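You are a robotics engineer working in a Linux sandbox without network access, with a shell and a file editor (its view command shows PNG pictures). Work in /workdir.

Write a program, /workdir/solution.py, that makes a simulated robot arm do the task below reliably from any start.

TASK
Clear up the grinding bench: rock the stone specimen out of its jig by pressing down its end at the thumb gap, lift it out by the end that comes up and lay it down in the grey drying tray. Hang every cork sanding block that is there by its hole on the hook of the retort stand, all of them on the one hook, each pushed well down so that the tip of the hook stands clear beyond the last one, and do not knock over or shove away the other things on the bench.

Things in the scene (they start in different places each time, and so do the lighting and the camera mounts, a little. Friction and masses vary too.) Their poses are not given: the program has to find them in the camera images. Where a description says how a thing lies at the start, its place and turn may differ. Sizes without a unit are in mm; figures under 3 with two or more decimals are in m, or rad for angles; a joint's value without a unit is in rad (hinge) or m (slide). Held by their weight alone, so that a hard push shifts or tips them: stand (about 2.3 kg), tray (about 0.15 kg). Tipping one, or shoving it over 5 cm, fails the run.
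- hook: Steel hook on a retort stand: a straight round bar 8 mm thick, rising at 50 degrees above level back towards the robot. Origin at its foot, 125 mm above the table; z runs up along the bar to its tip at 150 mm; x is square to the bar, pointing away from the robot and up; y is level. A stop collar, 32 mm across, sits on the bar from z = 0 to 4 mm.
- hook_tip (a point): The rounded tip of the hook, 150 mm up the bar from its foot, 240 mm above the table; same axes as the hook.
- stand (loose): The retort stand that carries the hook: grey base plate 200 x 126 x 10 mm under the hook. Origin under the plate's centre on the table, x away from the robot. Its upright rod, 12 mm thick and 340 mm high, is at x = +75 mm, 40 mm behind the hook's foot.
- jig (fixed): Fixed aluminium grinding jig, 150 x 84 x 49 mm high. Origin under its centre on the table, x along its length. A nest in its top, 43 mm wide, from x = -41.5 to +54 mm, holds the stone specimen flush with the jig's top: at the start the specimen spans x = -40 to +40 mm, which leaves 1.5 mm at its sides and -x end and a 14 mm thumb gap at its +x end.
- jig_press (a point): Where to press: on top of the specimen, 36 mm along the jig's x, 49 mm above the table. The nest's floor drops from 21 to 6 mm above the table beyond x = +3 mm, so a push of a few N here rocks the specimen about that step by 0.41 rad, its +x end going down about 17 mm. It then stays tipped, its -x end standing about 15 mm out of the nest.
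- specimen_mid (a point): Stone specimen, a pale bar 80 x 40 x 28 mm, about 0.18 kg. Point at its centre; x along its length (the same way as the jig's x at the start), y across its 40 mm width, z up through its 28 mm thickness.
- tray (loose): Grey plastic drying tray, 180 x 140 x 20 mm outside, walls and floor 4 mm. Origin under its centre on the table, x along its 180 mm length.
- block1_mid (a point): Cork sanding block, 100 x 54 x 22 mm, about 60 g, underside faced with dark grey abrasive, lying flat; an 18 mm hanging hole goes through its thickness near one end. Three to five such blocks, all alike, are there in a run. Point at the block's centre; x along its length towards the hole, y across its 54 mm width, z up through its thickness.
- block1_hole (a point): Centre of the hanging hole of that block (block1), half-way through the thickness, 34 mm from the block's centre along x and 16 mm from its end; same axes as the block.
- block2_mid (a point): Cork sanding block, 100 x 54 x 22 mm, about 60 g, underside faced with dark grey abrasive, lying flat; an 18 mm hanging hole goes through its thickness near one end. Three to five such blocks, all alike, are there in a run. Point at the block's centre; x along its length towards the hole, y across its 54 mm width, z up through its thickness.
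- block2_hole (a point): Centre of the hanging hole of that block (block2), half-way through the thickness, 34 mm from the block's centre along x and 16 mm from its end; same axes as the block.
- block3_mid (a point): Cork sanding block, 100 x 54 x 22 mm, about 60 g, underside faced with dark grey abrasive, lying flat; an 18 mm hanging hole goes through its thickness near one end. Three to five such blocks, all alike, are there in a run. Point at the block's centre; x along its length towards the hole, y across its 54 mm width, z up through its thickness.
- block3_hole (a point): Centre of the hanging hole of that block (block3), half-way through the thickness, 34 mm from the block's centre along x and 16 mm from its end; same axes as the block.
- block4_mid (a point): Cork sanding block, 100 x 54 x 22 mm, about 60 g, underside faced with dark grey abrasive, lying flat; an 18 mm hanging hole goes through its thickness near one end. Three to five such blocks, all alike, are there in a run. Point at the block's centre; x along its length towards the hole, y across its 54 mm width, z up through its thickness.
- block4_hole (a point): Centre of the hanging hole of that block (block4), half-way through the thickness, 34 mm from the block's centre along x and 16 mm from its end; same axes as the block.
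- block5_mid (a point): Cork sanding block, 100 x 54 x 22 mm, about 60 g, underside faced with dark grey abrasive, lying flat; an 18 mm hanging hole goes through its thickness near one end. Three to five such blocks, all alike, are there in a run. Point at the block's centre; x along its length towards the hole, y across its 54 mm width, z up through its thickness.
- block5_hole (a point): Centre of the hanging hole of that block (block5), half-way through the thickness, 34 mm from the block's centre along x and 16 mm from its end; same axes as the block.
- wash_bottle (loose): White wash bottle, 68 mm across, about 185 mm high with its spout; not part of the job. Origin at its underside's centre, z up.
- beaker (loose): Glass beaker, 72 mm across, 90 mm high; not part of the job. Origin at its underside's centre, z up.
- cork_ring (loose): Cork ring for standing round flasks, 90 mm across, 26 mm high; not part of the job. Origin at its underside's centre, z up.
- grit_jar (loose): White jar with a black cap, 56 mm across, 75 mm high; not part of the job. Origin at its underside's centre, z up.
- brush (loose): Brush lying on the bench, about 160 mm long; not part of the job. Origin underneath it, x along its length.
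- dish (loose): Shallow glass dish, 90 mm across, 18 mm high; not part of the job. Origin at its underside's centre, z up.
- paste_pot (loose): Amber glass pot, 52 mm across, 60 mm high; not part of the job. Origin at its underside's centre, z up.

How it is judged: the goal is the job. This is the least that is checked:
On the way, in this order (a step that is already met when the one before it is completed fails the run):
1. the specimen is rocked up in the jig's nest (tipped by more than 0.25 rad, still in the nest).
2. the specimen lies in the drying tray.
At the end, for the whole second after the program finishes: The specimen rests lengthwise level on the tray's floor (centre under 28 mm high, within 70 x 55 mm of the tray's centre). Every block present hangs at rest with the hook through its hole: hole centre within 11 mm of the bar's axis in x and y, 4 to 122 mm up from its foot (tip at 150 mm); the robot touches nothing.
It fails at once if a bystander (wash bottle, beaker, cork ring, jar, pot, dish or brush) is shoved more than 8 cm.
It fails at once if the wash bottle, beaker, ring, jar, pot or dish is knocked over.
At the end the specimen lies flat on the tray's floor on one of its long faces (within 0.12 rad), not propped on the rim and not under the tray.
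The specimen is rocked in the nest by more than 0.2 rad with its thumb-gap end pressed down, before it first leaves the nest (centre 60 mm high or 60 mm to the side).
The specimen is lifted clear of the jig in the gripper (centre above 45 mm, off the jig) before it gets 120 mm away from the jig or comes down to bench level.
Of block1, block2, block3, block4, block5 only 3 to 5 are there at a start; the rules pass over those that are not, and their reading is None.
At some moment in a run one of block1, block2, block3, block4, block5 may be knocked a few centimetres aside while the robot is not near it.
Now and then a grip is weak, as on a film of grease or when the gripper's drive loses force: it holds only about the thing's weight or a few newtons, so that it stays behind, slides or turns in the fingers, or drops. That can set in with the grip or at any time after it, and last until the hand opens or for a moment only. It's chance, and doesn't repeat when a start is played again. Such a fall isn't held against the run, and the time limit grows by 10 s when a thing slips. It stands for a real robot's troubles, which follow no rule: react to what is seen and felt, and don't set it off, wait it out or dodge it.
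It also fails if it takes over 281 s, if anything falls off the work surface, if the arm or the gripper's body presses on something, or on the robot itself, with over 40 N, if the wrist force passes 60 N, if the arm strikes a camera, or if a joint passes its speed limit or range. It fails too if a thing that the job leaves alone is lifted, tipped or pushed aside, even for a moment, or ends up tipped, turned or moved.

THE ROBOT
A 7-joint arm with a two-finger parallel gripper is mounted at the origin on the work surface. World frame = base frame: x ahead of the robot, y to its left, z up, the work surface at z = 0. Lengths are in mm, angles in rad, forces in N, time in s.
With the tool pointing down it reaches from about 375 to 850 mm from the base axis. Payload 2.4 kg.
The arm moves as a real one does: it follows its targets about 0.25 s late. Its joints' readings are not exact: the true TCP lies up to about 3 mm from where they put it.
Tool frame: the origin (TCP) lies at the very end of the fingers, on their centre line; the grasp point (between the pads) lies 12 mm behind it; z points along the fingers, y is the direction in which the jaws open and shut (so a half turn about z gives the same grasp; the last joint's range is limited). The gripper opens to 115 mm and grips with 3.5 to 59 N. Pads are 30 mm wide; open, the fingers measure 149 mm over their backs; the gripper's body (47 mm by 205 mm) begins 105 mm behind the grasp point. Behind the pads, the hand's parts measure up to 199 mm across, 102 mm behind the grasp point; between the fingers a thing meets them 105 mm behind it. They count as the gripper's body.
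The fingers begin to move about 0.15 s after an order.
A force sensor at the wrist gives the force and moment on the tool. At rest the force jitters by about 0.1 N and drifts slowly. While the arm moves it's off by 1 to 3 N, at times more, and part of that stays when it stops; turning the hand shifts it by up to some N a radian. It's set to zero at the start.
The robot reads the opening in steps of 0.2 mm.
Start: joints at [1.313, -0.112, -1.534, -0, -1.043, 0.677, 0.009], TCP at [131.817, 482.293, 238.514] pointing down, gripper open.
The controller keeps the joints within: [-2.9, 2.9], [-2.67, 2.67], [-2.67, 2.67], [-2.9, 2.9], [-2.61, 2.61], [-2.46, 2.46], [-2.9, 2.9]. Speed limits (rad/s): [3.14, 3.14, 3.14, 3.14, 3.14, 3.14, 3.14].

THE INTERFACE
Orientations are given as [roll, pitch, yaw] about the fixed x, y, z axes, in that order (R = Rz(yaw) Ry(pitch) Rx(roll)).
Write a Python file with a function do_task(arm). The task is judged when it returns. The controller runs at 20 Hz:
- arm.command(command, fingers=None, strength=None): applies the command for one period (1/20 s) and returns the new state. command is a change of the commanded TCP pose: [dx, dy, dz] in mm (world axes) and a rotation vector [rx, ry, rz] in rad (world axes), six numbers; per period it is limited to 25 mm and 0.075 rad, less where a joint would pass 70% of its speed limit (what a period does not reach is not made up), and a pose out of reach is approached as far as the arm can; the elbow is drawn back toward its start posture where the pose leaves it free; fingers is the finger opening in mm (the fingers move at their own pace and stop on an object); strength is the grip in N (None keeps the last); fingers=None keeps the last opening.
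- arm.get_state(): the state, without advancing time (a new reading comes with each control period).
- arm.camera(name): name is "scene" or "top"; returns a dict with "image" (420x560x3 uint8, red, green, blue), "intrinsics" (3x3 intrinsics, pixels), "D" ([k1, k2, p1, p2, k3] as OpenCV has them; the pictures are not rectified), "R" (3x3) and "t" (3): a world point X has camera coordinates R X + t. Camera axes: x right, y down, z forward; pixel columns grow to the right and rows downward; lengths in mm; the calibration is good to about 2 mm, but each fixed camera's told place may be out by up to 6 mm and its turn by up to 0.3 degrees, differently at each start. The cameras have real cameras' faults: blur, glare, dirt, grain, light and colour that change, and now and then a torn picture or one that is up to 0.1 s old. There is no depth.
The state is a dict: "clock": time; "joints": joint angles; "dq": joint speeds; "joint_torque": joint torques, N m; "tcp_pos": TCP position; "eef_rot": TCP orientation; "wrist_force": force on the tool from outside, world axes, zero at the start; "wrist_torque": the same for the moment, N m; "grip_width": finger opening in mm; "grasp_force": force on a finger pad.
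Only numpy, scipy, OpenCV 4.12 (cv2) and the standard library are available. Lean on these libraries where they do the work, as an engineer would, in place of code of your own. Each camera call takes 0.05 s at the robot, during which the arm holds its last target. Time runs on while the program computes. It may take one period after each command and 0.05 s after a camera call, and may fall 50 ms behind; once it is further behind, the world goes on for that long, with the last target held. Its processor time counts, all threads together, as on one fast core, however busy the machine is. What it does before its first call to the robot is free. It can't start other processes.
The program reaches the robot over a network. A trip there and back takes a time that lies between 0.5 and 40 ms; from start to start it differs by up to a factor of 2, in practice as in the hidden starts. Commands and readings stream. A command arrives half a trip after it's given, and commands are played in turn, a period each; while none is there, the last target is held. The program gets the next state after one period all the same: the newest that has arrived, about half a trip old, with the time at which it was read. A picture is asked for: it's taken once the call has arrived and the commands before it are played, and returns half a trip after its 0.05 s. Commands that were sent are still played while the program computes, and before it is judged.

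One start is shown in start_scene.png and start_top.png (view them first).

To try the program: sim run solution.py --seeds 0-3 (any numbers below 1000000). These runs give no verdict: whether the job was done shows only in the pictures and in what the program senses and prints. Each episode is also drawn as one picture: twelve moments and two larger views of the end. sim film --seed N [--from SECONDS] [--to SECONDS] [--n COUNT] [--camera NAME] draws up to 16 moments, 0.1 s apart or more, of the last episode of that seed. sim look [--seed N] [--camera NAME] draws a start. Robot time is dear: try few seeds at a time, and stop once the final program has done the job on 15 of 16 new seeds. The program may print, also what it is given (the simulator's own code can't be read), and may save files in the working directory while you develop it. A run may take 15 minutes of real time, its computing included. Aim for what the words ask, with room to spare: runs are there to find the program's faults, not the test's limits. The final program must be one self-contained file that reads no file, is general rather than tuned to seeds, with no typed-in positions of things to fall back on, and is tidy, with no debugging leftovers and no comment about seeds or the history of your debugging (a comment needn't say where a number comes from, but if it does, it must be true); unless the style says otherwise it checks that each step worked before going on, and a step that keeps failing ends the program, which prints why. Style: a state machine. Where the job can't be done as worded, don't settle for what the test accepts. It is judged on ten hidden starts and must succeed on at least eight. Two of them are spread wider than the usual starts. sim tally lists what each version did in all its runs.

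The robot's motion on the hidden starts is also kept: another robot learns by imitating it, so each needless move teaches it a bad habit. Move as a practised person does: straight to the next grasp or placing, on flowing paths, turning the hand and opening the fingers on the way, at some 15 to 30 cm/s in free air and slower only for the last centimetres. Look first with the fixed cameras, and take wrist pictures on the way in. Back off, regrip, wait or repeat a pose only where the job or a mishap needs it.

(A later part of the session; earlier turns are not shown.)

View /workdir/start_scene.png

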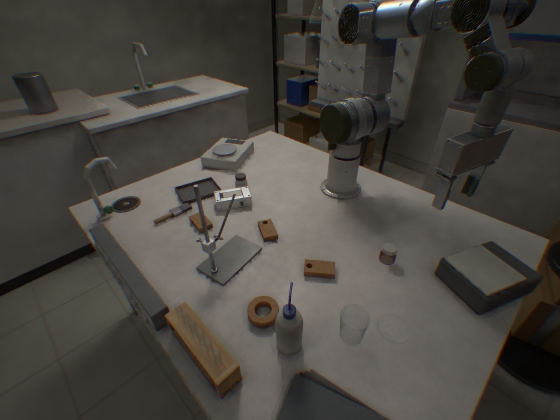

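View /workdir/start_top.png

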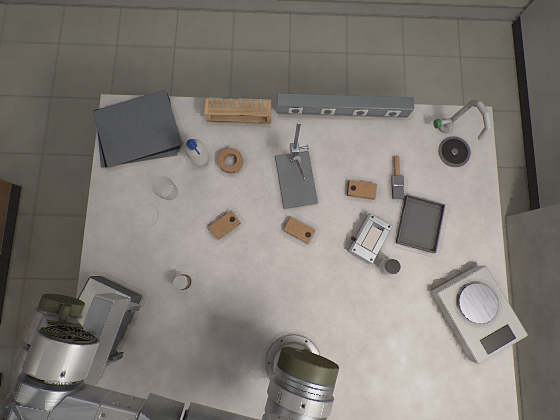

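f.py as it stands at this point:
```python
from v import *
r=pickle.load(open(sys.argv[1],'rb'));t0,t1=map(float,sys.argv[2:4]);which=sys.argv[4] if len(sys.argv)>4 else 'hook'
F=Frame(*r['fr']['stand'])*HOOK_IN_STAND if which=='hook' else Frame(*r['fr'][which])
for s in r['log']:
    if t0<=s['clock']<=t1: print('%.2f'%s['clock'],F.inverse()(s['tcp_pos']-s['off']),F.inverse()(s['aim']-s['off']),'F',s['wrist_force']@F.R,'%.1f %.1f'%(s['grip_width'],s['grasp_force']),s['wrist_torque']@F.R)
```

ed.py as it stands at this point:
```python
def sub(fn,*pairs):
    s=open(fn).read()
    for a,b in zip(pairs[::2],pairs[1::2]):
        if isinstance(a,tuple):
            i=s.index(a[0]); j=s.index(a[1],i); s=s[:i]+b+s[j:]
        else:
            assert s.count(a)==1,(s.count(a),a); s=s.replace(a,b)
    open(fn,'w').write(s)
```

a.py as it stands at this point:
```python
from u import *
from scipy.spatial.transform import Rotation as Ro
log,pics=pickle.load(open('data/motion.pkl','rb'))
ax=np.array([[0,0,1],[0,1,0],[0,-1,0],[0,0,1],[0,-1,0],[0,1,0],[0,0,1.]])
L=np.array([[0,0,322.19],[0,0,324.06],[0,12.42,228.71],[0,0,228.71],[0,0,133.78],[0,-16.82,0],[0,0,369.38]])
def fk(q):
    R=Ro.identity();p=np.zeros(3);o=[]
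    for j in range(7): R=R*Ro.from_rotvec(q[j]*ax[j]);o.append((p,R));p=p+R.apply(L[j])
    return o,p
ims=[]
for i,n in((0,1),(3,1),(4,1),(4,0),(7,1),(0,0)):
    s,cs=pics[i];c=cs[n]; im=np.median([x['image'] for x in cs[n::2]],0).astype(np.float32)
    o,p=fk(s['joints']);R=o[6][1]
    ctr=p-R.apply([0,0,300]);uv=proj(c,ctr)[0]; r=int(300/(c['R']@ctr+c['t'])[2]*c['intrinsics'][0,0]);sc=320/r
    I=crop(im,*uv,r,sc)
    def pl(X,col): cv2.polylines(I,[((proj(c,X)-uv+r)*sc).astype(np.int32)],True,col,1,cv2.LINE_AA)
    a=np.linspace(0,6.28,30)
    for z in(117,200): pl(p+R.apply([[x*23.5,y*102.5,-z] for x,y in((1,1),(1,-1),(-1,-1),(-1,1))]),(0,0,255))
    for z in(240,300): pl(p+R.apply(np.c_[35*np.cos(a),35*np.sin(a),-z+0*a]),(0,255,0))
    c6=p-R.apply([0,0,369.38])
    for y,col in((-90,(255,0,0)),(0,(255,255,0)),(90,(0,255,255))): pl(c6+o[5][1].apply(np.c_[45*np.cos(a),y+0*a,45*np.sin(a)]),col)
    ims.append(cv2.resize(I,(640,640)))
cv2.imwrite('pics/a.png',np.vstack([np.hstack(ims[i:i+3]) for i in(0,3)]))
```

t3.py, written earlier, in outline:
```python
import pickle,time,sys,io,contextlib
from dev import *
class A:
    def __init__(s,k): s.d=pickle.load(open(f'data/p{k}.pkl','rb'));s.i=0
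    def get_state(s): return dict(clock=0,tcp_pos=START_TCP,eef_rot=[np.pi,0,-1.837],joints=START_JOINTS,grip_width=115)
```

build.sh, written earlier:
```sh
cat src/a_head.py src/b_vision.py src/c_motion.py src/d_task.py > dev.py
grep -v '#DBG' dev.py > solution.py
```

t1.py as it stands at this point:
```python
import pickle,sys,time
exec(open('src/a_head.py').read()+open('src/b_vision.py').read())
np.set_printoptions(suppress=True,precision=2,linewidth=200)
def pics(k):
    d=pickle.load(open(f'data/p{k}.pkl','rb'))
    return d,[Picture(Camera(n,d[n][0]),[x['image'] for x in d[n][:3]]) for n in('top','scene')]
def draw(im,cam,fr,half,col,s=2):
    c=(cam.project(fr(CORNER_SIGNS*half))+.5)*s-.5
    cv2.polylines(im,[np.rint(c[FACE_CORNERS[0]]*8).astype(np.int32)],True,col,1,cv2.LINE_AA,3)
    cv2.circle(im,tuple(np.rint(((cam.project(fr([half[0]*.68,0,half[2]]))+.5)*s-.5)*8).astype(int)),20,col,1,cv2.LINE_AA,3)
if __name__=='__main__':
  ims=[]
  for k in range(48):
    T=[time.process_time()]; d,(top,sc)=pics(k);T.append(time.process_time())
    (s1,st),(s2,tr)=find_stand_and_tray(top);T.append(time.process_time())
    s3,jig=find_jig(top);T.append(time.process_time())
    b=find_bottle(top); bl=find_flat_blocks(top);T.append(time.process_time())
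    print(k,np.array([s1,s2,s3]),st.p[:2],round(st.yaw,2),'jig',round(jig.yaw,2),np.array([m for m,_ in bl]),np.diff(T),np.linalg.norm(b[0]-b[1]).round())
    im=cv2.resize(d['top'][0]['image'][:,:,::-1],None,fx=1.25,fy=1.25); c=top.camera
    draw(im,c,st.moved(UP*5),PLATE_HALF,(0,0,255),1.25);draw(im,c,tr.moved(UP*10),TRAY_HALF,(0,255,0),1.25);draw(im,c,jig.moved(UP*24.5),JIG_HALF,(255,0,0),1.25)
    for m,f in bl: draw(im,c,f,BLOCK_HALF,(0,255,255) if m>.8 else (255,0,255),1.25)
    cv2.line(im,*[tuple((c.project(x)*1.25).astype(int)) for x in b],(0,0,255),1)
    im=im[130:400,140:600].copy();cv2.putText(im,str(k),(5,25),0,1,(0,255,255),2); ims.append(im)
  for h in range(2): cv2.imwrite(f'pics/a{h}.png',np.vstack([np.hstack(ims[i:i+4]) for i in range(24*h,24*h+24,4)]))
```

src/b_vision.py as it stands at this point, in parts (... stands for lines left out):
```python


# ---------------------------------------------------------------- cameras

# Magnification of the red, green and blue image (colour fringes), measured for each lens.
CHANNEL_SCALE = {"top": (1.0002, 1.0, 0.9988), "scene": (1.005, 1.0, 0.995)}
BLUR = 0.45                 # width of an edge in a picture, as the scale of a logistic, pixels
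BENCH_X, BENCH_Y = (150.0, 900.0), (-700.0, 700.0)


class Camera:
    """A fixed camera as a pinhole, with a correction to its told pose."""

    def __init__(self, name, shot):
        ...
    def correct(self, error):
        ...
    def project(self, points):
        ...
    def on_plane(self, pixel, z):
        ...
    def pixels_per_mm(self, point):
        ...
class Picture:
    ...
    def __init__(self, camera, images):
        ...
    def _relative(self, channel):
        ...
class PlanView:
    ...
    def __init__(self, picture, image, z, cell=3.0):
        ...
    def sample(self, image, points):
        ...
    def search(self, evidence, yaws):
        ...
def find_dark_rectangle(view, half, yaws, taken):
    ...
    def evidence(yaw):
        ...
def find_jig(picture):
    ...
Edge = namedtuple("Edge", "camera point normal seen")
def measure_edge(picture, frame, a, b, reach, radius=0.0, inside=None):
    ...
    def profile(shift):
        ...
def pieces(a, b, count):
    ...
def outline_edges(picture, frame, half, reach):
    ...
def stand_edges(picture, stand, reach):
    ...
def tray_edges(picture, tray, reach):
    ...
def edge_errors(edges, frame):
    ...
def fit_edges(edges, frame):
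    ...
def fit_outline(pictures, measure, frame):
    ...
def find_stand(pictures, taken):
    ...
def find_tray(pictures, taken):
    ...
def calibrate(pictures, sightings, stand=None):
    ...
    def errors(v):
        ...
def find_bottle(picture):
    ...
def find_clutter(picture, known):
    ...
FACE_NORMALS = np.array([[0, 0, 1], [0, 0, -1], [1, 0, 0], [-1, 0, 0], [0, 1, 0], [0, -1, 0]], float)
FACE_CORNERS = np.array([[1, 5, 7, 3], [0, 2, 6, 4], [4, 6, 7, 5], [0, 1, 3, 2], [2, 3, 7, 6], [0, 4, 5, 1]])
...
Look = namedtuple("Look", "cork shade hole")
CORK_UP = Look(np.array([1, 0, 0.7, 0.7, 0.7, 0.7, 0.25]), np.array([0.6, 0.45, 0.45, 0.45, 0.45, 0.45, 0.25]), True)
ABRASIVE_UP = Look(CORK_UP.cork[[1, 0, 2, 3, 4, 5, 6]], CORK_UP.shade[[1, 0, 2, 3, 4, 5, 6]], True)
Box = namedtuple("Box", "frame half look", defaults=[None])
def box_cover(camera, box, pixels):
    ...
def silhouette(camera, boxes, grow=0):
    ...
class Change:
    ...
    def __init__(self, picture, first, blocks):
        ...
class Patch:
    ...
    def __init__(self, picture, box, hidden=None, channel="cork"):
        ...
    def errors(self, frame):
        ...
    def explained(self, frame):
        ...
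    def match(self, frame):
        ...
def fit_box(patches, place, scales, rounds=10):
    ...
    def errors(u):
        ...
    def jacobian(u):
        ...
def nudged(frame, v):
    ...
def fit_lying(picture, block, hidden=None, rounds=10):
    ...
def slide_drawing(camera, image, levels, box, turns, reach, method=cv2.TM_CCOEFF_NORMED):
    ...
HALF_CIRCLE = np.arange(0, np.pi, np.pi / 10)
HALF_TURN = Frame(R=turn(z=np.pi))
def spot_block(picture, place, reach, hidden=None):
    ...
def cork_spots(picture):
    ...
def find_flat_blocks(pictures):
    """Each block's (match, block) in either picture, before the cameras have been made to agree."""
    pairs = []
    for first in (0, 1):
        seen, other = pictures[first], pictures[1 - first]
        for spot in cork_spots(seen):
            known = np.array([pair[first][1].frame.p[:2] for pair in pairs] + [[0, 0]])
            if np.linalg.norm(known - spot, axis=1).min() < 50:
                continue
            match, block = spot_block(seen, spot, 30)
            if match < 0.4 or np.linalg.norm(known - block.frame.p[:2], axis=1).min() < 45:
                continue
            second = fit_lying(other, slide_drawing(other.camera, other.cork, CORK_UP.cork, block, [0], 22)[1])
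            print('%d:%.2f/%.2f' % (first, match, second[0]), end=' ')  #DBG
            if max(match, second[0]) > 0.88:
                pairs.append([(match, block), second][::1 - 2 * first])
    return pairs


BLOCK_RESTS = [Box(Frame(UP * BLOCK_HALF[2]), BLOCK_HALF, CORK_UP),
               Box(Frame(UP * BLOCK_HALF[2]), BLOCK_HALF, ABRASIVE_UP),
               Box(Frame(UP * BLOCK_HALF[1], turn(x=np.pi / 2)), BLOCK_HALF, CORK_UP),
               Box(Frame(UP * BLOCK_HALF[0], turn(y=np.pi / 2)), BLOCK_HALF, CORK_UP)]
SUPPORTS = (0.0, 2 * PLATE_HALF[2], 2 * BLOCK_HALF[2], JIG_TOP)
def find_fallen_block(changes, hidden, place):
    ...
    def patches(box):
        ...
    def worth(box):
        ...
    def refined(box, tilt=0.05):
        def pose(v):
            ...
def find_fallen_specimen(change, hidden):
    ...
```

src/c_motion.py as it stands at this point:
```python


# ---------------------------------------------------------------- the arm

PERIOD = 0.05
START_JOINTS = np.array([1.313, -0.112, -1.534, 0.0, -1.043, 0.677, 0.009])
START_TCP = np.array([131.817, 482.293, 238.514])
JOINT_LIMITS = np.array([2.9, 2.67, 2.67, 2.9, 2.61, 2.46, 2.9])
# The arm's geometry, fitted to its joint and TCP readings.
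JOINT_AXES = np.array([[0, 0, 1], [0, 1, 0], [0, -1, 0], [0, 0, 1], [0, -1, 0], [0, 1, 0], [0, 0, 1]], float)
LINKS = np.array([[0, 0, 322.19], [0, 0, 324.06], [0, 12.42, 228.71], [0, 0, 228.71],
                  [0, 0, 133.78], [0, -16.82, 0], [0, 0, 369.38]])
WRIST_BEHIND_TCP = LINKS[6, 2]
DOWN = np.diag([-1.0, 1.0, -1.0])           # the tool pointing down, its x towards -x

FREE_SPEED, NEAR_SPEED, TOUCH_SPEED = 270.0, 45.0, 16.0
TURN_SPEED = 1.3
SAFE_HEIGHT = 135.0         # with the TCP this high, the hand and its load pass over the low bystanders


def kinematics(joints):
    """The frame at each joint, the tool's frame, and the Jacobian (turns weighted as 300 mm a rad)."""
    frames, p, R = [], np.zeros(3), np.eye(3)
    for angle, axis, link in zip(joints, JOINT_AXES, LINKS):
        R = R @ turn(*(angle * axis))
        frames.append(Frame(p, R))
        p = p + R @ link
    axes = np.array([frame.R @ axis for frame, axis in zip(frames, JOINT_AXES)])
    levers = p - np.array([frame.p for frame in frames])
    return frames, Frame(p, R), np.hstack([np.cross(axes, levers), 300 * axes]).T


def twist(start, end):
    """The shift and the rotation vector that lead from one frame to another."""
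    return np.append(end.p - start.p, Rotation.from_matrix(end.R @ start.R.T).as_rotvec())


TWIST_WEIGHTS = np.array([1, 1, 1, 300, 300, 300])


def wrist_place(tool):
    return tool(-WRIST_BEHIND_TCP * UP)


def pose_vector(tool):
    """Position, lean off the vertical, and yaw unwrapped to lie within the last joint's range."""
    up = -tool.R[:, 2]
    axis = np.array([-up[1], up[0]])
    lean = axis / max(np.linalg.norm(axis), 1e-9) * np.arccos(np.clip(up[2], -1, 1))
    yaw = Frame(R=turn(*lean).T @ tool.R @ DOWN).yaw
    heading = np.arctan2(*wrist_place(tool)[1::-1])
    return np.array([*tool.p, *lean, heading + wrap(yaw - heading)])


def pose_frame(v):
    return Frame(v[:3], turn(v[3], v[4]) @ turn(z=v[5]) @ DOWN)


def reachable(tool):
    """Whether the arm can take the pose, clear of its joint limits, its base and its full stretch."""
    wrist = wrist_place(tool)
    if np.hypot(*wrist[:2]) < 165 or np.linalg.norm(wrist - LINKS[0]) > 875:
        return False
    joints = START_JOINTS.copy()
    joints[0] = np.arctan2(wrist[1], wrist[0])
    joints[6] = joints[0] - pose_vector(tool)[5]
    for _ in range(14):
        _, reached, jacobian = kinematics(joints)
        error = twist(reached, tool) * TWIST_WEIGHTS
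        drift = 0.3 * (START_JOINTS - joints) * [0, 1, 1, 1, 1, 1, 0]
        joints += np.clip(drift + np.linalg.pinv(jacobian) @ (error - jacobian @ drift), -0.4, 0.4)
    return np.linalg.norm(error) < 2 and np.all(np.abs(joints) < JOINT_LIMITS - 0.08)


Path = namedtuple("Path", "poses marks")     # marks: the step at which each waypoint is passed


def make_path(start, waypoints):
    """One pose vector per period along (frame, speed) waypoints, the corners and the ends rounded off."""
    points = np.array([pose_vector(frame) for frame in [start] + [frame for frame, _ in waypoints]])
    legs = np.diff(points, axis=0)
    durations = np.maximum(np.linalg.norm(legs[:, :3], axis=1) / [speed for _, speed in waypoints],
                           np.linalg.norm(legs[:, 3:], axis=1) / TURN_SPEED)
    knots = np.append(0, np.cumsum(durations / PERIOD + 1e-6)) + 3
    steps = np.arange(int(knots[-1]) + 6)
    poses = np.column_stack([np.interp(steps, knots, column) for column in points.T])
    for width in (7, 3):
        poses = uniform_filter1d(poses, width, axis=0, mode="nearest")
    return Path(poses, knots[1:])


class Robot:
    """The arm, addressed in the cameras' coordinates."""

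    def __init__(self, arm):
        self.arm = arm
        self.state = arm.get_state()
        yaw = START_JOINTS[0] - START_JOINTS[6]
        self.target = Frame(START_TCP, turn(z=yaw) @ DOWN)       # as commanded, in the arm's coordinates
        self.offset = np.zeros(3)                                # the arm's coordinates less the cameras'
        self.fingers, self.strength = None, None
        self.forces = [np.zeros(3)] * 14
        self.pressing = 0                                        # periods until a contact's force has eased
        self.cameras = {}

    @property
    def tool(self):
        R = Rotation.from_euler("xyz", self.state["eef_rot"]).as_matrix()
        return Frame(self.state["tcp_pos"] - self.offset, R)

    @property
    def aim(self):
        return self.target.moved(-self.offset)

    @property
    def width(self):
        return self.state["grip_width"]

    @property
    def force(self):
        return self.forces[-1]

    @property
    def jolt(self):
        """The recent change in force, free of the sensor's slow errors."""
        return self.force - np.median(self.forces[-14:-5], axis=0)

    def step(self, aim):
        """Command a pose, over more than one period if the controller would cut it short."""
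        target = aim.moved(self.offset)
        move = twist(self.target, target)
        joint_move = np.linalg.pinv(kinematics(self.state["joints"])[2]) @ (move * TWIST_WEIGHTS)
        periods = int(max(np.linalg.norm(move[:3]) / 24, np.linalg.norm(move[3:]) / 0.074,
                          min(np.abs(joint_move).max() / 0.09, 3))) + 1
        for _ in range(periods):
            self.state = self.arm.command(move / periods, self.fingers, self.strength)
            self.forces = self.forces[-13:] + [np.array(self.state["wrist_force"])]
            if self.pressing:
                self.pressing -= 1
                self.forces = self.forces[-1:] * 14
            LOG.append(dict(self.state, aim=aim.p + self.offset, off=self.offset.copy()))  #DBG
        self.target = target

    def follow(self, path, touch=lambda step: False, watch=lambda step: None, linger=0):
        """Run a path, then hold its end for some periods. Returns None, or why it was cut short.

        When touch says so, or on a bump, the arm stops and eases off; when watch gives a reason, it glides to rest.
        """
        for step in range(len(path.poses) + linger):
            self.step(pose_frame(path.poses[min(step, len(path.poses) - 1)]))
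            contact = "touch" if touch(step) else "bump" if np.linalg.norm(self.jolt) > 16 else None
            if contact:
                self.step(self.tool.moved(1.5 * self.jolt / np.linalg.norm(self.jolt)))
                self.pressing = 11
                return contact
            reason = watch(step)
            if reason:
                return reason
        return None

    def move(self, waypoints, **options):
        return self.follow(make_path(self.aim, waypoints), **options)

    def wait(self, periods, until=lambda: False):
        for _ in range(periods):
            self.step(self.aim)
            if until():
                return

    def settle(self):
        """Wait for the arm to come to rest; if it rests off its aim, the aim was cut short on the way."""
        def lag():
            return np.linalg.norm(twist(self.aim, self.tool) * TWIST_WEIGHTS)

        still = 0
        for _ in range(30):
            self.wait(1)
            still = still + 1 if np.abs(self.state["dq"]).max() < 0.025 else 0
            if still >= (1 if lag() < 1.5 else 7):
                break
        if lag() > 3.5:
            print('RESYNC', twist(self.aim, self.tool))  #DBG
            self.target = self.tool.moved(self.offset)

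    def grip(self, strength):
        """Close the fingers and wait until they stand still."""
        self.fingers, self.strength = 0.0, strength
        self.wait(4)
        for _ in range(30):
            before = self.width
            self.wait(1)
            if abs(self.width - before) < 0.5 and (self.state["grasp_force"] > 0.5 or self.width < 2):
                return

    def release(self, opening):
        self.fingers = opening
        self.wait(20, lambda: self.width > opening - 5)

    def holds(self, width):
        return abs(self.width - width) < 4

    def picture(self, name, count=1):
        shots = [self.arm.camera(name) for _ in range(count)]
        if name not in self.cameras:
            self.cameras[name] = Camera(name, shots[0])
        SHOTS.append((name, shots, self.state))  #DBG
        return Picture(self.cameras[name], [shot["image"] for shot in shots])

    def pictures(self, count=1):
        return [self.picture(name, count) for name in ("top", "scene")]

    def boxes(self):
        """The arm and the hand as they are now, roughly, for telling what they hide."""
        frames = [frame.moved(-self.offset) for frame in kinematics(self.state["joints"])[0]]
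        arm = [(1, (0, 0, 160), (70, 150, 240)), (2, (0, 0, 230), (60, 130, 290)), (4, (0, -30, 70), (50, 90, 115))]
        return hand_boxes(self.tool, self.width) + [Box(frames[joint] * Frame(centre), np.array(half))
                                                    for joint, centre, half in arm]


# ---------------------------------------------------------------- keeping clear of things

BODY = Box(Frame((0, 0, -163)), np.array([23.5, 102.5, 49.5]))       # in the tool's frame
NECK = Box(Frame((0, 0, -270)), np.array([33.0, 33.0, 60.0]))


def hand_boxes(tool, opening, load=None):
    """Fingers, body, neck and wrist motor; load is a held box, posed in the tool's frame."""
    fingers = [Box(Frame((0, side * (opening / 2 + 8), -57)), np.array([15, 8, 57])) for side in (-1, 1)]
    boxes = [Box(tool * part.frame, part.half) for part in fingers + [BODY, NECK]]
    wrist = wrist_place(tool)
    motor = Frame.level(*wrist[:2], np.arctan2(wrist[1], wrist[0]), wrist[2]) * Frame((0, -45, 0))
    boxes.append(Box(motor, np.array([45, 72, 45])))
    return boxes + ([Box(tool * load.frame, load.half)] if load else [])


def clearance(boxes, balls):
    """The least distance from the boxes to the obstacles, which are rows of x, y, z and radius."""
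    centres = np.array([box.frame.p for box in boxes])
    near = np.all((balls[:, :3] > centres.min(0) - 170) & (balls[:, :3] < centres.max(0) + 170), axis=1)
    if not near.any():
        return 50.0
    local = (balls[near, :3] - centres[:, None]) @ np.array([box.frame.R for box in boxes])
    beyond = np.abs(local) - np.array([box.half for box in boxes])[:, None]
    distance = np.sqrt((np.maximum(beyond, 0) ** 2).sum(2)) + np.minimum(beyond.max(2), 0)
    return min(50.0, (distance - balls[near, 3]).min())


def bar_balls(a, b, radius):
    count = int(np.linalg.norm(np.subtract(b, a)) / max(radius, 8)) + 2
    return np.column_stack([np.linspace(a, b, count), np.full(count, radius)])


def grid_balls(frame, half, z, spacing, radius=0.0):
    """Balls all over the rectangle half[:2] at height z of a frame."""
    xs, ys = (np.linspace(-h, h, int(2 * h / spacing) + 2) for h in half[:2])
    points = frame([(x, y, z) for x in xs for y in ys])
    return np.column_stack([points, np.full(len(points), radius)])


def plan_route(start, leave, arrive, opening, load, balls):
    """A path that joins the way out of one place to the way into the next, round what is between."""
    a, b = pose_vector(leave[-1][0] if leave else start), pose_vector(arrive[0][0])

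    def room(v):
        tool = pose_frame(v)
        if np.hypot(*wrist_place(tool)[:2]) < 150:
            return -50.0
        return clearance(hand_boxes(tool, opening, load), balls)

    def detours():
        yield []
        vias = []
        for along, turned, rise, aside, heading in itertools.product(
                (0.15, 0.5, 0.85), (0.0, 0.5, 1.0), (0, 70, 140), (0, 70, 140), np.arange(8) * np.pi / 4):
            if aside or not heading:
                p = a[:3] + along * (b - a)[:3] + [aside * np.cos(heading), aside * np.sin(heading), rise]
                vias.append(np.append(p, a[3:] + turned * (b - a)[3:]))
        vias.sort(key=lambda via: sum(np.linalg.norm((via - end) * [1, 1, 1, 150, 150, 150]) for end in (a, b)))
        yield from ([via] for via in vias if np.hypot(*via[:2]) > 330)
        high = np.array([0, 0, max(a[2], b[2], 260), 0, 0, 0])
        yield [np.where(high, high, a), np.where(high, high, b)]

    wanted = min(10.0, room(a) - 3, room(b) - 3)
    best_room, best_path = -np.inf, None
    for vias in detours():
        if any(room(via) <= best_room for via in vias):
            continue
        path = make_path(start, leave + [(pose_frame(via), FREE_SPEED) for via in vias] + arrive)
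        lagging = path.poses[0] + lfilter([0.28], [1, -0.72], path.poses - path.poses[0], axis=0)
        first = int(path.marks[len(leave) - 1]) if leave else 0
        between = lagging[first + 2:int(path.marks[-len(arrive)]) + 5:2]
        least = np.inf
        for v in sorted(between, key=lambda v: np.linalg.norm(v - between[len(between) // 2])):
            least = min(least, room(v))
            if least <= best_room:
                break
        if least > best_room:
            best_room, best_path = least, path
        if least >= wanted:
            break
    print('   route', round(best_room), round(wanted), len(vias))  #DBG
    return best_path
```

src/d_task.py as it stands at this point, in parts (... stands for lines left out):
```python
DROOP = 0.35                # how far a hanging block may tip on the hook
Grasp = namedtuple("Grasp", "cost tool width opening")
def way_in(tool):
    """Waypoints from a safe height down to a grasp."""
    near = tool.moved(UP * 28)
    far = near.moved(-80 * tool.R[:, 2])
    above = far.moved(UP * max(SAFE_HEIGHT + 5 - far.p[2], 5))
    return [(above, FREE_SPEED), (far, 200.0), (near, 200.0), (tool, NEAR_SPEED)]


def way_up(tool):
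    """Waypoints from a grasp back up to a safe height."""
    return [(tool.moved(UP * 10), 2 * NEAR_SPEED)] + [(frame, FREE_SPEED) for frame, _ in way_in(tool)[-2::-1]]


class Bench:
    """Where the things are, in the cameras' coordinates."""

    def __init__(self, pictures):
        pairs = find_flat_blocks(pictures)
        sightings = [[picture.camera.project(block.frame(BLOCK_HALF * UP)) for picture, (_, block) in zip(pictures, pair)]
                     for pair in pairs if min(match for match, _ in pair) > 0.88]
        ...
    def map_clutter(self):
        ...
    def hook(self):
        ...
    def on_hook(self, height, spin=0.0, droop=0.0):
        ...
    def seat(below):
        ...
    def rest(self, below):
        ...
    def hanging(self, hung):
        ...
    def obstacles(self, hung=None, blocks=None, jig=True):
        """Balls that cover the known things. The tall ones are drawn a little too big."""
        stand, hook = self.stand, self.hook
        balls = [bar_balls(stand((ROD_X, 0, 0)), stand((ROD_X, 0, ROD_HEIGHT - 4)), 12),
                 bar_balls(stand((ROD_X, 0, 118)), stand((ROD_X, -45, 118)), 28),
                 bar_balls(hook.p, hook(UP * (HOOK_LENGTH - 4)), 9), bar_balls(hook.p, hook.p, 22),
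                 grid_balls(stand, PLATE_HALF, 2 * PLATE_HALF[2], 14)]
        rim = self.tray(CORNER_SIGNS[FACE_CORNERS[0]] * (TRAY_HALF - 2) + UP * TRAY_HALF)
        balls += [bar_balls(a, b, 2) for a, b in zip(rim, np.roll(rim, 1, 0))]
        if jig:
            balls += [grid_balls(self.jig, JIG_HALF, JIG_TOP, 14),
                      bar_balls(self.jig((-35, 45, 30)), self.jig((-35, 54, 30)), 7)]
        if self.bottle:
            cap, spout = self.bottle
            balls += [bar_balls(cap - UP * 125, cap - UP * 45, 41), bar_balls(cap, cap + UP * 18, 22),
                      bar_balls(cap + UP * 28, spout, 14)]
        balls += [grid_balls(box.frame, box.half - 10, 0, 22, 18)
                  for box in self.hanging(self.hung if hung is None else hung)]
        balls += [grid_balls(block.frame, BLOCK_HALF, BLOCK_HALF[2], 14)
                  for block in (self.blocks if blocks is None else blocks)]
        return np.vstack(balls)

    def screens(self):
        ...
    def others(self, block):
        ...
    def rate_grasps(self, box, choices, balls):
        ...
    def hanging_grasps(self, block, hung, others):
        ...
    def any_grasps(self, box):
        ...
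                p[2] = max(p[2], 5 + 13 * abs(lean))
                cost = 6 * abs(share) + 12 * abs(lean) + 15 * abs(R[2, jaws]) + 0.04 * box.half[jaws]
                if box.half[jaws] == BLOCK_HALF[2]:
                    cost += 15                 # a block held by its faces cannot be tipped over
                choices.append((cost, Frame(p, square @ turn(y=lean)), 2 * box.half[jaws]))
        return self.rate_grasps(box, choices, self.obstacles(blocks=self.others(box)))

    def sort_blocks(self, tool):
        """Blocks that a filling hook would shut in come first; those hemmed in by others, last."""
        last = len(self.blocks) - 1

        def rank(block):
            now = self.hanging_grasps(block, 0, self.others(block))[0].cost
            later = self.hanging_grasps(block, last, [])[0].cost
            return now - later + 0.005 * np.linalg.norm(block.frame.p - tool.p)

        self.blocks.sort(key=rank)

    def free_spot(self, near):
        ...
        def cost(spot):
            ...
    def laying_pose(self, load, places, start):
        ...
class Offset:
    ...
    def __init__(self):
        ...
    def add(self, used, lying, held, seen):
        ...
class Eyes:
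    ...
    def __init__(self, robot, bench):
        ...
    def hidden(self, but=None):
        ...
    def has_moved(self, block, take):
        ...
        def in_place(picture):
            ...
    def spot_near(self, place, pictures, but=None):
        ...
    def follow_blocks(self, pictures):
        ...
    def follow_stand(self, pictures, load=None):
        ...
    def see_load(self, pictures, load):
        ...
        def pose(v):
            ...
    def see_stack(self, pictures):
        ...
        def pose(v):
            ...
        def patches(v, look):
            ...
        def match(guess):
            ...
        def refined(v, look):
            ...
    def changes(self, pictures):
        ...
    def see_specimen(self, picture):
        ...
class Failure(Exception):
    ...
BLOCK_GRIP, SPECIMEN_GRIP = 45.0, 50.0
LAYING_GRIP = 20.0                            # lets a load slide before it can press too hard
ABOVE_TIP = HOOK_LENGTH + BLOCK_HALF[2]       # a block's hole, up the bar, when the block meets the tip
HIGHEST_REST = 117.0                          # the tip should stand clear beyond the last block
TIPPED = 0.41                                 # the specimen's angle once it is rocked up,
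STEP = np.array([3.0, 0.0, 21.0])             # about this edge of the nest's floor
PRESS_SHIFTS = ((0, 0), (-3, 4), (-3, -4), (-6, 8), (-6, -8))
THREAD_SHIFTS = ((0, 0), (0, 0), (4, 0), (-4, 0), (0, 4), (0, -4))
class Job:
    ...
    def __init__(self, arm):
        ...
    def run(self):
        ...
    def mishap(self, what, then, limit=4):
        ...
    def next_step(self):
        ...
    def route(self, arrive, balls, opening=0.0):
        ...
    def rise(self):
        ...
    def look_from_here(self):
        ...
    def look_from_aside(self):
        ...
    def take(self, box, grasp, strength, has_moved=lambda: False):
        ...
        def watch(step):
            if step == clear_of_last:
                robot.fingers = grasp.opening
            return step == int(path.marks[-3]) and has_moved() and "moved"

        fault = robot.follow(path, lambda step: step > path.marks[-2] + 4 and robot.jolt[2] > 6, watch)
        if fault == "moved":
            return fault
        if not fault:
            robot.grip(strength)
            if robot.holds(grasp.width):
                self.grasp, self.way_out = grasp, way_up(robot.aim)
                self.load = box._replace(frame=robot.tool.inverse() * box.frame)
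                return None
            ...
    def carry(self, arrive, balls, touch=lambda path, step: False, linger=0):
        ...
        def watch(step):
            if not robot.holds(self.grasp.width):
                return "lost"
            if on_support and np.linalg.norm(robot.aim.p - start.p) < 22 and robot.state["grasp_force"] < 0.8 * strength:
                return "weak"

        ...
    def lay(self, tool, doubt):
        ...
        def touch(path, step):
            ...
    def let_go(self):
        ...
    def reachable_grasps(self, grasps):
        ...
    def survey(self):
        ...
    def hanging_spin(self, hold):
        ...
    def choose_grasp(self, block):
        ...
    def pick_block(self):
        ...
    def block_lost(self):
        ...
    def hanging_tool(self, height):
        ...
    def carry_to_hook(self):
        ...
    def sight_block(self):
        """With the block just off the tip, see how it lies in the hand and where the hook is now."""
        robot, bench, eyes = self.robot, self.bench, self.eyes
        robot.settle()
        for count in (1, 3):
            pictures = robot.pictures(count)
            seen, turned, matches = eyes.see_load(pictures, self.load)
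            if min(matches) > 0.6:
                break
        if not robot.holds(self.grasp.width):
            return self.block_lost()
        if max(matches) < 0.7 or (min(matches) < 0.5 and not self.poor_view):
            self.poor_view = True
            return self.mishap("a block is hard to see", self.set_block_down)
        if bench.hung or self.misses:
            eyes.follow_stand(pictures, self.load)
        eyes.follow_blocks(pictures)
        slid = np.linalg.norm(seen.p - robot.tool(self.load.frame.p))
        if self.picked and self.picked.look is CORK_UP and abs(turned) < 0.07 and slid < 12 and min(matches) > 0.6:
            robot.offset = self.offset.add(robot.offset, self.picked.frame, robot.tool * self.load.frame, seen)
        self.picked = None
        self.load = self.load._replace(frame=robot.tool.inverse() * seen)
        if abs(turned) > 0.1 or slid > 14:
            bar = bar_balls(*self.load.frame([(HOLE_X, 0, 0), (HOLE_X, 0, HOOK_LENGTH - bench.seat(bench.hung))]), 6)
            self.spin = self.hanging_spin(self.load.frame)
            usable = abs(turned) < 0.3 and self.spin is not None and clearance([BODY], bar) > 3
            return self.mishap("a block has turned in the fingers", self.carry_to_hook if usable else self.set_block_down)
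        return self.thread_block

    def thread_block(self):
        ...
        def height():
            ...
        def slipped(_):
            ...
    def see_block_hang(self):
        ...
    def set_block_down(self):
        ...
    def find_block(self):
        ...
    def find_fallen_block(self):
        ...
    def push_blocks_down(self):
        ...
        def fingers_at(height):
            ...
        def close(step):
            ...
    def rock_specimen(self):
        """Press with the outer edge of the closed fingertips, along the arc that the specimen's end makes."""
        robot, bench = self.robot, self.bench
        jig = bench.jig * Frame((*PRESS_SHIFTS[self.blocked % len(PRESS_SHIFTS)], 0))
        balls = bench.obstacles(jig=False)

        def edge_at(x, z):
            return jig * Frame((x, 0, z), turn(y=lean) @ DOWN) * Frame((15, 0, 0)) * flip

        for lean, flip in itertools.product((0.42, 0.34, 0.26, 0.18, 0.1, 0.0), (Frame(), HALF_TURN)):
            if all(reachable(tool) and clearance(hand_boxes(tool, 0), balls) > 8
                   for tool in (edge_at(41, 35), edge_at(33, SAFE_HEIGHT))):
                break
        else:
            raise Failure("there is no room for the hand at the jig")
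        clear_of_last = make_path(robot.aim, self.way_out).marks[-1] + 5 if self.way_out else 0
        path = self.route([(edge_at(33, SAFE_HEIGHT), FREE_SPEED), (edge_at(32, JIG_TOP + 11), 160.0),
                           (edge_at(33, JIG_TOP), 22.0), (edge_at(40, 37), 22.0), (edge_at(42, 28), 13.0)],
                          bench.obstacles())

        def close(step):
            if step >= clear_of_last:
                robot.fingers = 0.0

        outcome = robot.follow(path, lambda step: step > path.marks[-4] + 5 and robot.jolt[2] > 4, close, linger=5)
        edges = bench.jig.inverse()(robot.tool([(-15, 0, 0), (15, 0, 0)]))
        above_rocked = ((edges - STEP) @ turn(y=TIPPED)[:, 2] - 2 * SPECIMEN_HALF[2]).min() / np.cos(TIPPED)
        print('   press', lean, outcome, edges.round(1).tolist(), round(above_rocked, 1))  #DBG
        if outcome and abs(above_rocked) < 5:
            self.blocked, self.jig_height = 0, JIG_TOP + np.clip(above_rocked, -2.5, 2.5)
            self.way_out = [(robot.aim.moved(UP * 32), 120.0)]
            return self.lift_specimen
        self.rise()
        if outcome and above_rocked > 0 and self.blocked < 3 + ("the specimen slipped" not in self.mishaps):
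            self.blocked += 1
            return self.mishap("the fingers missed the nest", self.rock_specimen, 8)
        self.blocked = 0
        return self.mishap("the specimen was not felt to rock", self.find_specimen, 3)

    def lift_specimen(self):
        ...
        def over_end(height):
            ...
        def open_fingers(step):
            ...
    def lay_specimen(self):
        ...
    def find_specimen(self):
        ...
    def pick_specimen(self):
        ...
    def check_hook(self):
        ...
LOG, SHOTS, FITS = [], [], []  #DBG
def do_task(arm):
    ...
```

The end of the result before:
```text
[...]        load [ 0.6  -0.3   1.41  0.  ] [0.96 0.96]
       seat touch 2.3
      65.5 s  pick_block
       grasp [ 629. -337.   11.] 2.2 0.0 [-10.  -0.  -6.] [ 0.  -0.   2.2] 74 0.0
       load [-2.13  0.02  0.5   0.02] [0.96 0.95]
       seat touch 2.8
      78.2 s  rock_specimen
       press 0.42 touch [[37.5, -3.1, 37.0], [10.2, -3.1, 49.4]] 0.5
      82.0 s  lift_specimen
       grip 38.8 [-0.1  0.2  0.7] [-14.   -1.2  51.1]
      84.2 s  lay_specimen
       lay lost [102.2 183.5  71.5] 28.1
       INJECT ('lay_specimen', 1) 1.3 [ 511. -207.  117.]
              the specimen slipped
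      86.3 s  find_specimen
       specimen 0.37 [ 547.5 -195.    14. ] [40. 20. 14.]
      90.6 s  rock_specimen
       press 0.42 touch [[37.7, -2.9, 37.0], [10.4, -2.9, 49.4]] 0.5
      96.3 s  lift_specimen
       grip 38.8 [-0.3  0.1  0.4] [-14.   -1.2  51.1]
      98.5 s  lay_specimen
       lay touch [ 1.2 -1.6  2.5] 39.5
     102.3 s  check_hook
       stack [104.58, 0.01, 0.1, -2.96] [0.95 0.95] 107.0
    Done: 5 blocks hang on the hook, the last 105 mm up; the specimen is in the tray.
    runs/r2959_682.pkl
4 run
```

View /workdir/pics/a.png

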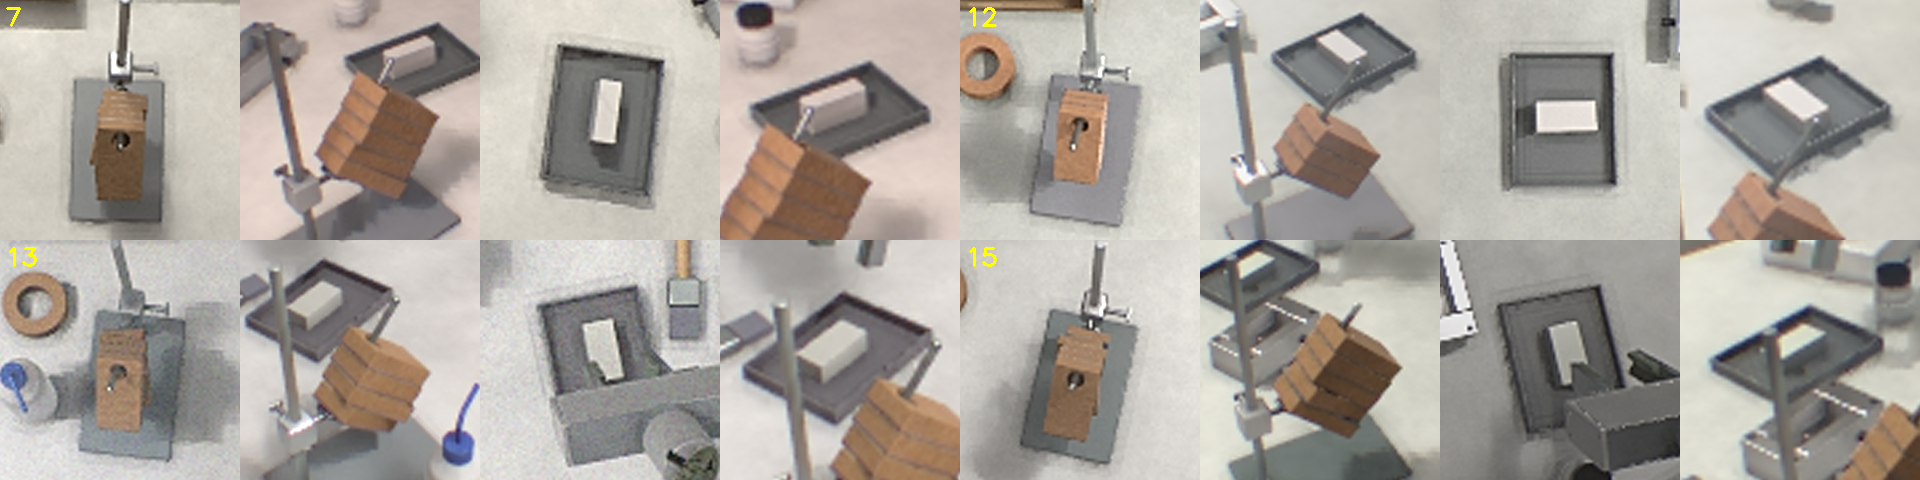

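```bash
cd /workdir; python3 f.py runs/r3227_614.pkl 37.0 39.2 | awk 'NR%2==0'; python3 - <<'E'
from ed import sub
sub('src/b_vision.py','BENCH_X, BENCH_Y = (150.0, 900.0), (-700.0, 700.0)','BENCH_X, BENCH_Y = (90.0, 960.0), (-780.0, 780.0)      # the part of the bench that is searched',
'if max(match, second[0]) > 0.88:','if max(match, second[0]) > 0.88 or match + second[0] > 1.55:')
sub('src/c_motion.py','< 165 or','< 105 or','[:2]) < 150:','[:2]) < 90:')
sub('src/d_task.py',
('def way_up','class Bench'),'',
'''        balls = [bar_balls(stand((ROD_X, 0, 0))''','''        balls = [bar_balls(UP * 0, LINKS[0], 85),                # the arm's own column
                 bar_balls(stand((ROD_X, 0, 0))''',
'''    def sort_blocks''','''    def way_up(self, tool, width, load, others):
        """Waypoints from a grasp to a safe height: back up, or sideways first if something hangs above."""
        def room(waypoints, balls):
            frames = [pose_frame(v) for v in make_path(tool, waypoints).poses[7::2]]
            return clearance([box for frame in frames for box in hand_boxes(frame, width, load)], balls)

        balls = self.obstacles(blocks=others)
        overhead = balls[balls[:, 2] > JIG_TOP + 5]
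        straight = [(tool.moved(UP * 10), 2 * NEAR_SPEED)] + [(frame, FREE_SPEED) for frame, _ in way_in(tool)[-2::-1]]
        if room(straight, overhead) > 0:
            return straight
        ways = [straight]
        for heading, far in itertools.product(np.arange(8) * np.pi / 4, (60, 110)):
            aside = tool.moved([far * np.cos(heading), far * np.sin(heading), 24])
            ways.append([(tool.moved(UP * 14), NEAR_SPEED), (aside, 100.0), (way_in(aside)[0][0], FREE_SPEED)])
        everything = np.vstack([balls, self.clutter])
        return max(ways, key=lambda way: min(room(way, overhead), 8) + min(room(way, everything), 0))

    def sort_blocks''',
'''                self.grasp, self.way_out = grasp, way_up(robot.aim)
                self.load = box._replace(frame=robot.tool.inverse() * box.frame)
''','''                self.grasp, self.load = grasp, box._replace(frame=robot.tool.inverse() * box.frame)
                self.way_out = self.bench.way_up(robot.aim, grasp.width, self.load, self.bench.others(box))
''',
'''        for count in (1, 3):
            pictures = robot.pictures(count)
''','''        if not robot.holds(self.grasp.width):
            return self.block_lost()
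        for count in (1, 3):
            pictures = robot.pictures(count)
''','''        if not robot.holds(self.grasp.width):
            return self.block_lost()
        if max(matches)''','''        if max(matches)''',
'''        for lean, flip in itertools.product((0.42, 0.34, 0.26, 0.18, 0.1, 0.0), (Frame(), HALF_TURN)):
''','''        flip = Frame() if jig.R[:, 0] @ jig.p > 0 else HALF_TURN        # the less turn of the wrist
        for lean in (0.42, 0.34, 0.26, 0.18, 0.1, 0.0):
''')
E
sh build.sh; cat > t6.py <<'E'
from t3 import *
j=Job(A(1))
with contextlib.redirect_stdout(io.StringIO()): j.survey()
hold=Frame((-10,0,-6),DOWN).inverse()
for x in (460,500,540,620,700,780):
  for y in (-250,-120,0,120,250):
    o=[]
    for yaw in(-.6,-.4,-.2,0,.2,.4,.6):
        j.bench.stand=Frame.level(x,y,yaw);o.append(str(j.hanging_spin(hold))+'/'+str(j.hanging_spin(HALF_TURN*hold)))
    print(x,y,*o)
E
export OMP_NUM_THREADS=1 OPENBLAS_NUM_THREADS=1; python3 t6.py;  python3 t3.py 0 48 | cut -d'[' -f1 | paste - - - - - -
```

```text
37.07 [-63.22 -14.29 201.78] [-66.15 -10.67 194.92] F [-1.44  1.71 -0.82] 52.6 45.0 [-0.    0.88  0.08]
37.17 [-63.14 -12.71 199.4 ] [-66.15 -10.67 194.92] F [-0.85  1.97 -1.23] 52.6 45.0 [-0.03  0.89  0.09]
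37.27 [-64.68 -12.17 197.23] [-66.15 -10.67 194.92] F [-1.7   1.99 -1.18] 52.6 45.0 [-0.03  0.92  0.1 ]
37.37 [-65.33 -11.5  196.1 ] [-66.15 -10.67 194.92] F [-1.48  1.9  -1.41] 52.6 45.0 [-0.03  0.91  0.09]
37.60 [-65.83 -10.45 195.14] [-66.07 -10.45 194.74] F [-1.3   1.98 -1.15] 52.6 45.0 [-0.02  0.9   0.07]
37.70 [-65.86 -10.27 195.02] [-65.91  -9.84 193.62] F [-1.47  1.99 -1.61] 52.6 45.0 [-0.03  0.92  0.11]
37.80 [-65.85 -10.21 194.71] [-65.54  -8.43 191.  ] F [-1.32  1.9  -1.13] 52.6 45.0 [-0.03  0.89  0.1 ]
37.90 [-66.16 -10.28 193.49] [-64.96  -6.21 186.88] F [-1.44  1.37 -1.11] 52.6 45.0 [-0.06  0.9   0.08]
38.00 [-66.06  -9.01 191.11] [-64.28  -3.62 181.92] F [-1.44  2.16 -1.31] 52.6 45.0 [-0.03  0.91  0.11]
38.10 [-66.42  -7.56 187.18] [-63.75  -1.6  177.45] F [-1.49  1.7  -0.98] 52.6 45.0 [-0.05  0.89  0.09]
38.20 [-66.97  -5.91 182.38] [-63.44  -0.38 173.76] F [-1.81  1.31 -1.47] 52.6 45.0 [-0.04  0.91  0.07]
38.30 [-67.04  -3.85 178.2 ] [-63.32   0.05 170.83] F [-1.56  1.47 -1.84] 52.6 45.0 [-0.05  0.93  0.09]
38.40 [-65.69  -0.75 175.47] [-63.31   0.06 168.29] F [-1.49  1.6  -1.44] 52.6 45.0 [0.   0.9  0.08]
38.50 [-65.08   1.15 172.92] [-63.31   0.05 165.74] F [-1.53  2.1  -0.73] 52.6 45.0 [0.01 0.9  0.07]
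38.60 [-64.5    1.1  170.19] [-63.31   0.02 162.09] F [-1.39  1.88 -1.56] 52.6 45.0 [-0.01  0.91  0.07]
38.70 [-63.68   0.98 167.45] [-63.31  -0.03 156.03] F [-1.44  1.88 -0.82] 52.6 45.0 [-0.03  0.91  0.07]
38.80 [-62.5    1.11 164.12] [-63.31  -0.09 147.39] F [-1.35  1.2   2.13] 52.6 45.0 [-0.06  0.73  0.06]
38.90 [-60.05   1.99 159.5 ] [-62.48   0.83 165.79] F [ 2.    2.43 -1.89] 52.6 45.0 [0.08 0.26 0.11]
39.00 [-59.71   1.88 159.12] [-62.53   0.79 167.5 ] F [ 0.36  1.06 -0.29] 52.6 45.0 [-0.21  0.52  0.03]
39.10 [-59.83   1.97 160.49] [-62.66   0.7  171.5 ] F [ 3.08  3.01 -3.06] 52.6 45.0 [ 0.17 -0.04  0.15]
39.20 [-61.93  -0.29 163.95] [-62.87   0.55 177.66] F [-0.84  2.53  0.03] 52.6 45.0 [0.12 0.63 0.13]
460 -250 0.0/0.0 0.0/0.0 0.0/0.0 0.0/0.0 0.0/0.0 0.0/0.0 0.0/0.0
460 -120 0.0/0.0 0.0/0.0 0.0/0.15 0.0/0.0 0.0/0.0 0.0/0.0 0.0/0.0
460 0 0.0/0.0 0.0/0.0 -0.45/-0.45 0.0/0.3 0.0/0.0 0.0/0.0 0.0/0.0
460 120 0.0/0.0 0.0/0.0 0.0/0.0 0.0/0.0 0.0/-0.15 0.0/0.0 0.0/0.0
460 250 0.0/0.0 0.0/0.0 0.0/0.0 0.0/0.0 0.0/0.0 0.0/0.0 0.0/0.0
500 -250 0.0/0.0 0.0/0.15 0.0/0.0 0.0/0.0 0.0/0.0 0.0/0.0 0.0/0.0
500 -120 0.0/0.0 0.0/0.0 0.0/0.3 0.0/0.0 0.0/0.0 0.0/0.0 0.0/0.0
500 0 0.0/0.0 0.0/0.0 0.0/0.0 0.0/0.3 0.0/0.0 0.0/0.0 0.0/0.0
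500 120 0.0/0.0 0.0/0.0 0.0/0.0 0.0/0.0 0.0/-0.15 0.0/0.0 0.0/0.0
500 250 0.0/0.0 0.0/0.0 0.0/0.0 0.0/0.0 0.0/0.0 0.0/-0.15 0.0/0.0
540 -250 0.0/0.0 0.0/0.3 0.0/0.0 0.0/0.0 0.0/0.0 0.0/0.0 0.0/0.0
540 -120 0.0/0.0 0.0/0.0 0.0/0.3 0.0/0.0 0.0/0.0 0.0/0.0 0.0/0.0
540 0 0.0/0.0 0.0/0.0 0.0/0.0 0.0/0.3 0.0/0.0 0.0/0.0 0.0/0.0
540 120 0.0/0.0 0.0/0.0 0.0/0.0 0.0/0.0 0.0/-0.3 0.0/0.0 0.0/0.0
540 250 0.0/0.0 0.0/0.0 0.0/0.0 0.0/0.0 0.0/0.0 0.0/-0.15 0.0/0.0
620 -250 0.0/0.0 0.0/-0.3 0.0/0.0 0.0/0.0 0.0/0.0 0.0/0.0 0.0/0.0
620 -120 0.0/0.0 0.0/0.0 0.0/-0.3 0.0/0.0 0.0/0.0 0.0/0.0 0.0/0.0
620 0 0.0/0.0 0.0/0.0 0.0/0.0 0.0/0.3 0.0/0.0 0.0/0.0 0.0/0.0
620 120 0.0/0.0 0.0/0.0 0.0/0.0 0.0/0.0 0.0/0.3 0.0/0.0 0.0/0.0
620 250 0.0/0.0 0.0/0.0 0.0/0.0 0.0/0.0 0.0/0.0 0.0/0.3 0.0/0.0
700 -250 0.0/0.0 0.0/-0.15 0.0/0.0 0.0/0.0 0.0/0.0 0.0/0.0 0.0/0.0
700 -120 0.0/0.0 0.0/0.0 0.0/-0.3 0.0/0.0 0.0/0.0 0.0/0.0 0.0/0.0
700 0 0.0/0.0 0.0/0.0 0.0/0.0 0.0/0.3 0.0/0.0 0.0/0.0 0.0/0.0
700 120 0.0/0.0 0.0/0.0 0.0/0.0 0.0/0.0 0.0/0.3 0.0/0.0 0.0/0.0
700 250 0.0/0.0 0.0/0.0 0.0/0.0 0.0/0.0 0.0/0.0 0.0/0.15 0.0/0.0
780 -250 0.0/0.0 0.0/-0.15 0.0/0.15 0.0/0.0 0.0/0.0 0.0/0.0 0.0/0.0
780 -120 0.0/0.0 0.0/0.0 0.0/-0.15 0.0/0.0 0.0/0.0 0.0/0.0 0.0/0.0
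780 0 0.0/0.0 0.0/0.0 0.0/0.0 0.0/0.3 0.0/0.0 0.0/0.0 0.0/0.0
780 120 0.0/0.0 0.0/0.0 0.0/0.0 0.0/0.0 0.0/0.3 0.0/0.0 0.0/0.0
780 250 0.0/0.0 0.0/0.0 0.0/0.0 0.0/0.0 0.0/0.0 0.0/0.15 0.0/0.0
0 survey 0.88 3 					
Traceback (most recent call last):
  File "/workdir/t3.py", line 24, in <module>
    plan_route(g.tool,way_up(g.tool),[(j.hanging_tool(ABOVE_TIP+45),1e2)],54,j.load,b.obstacles())
                      ^^^^^^
NameError: name 'way_up' is not defined. Did you mean: 'way_in'?
```

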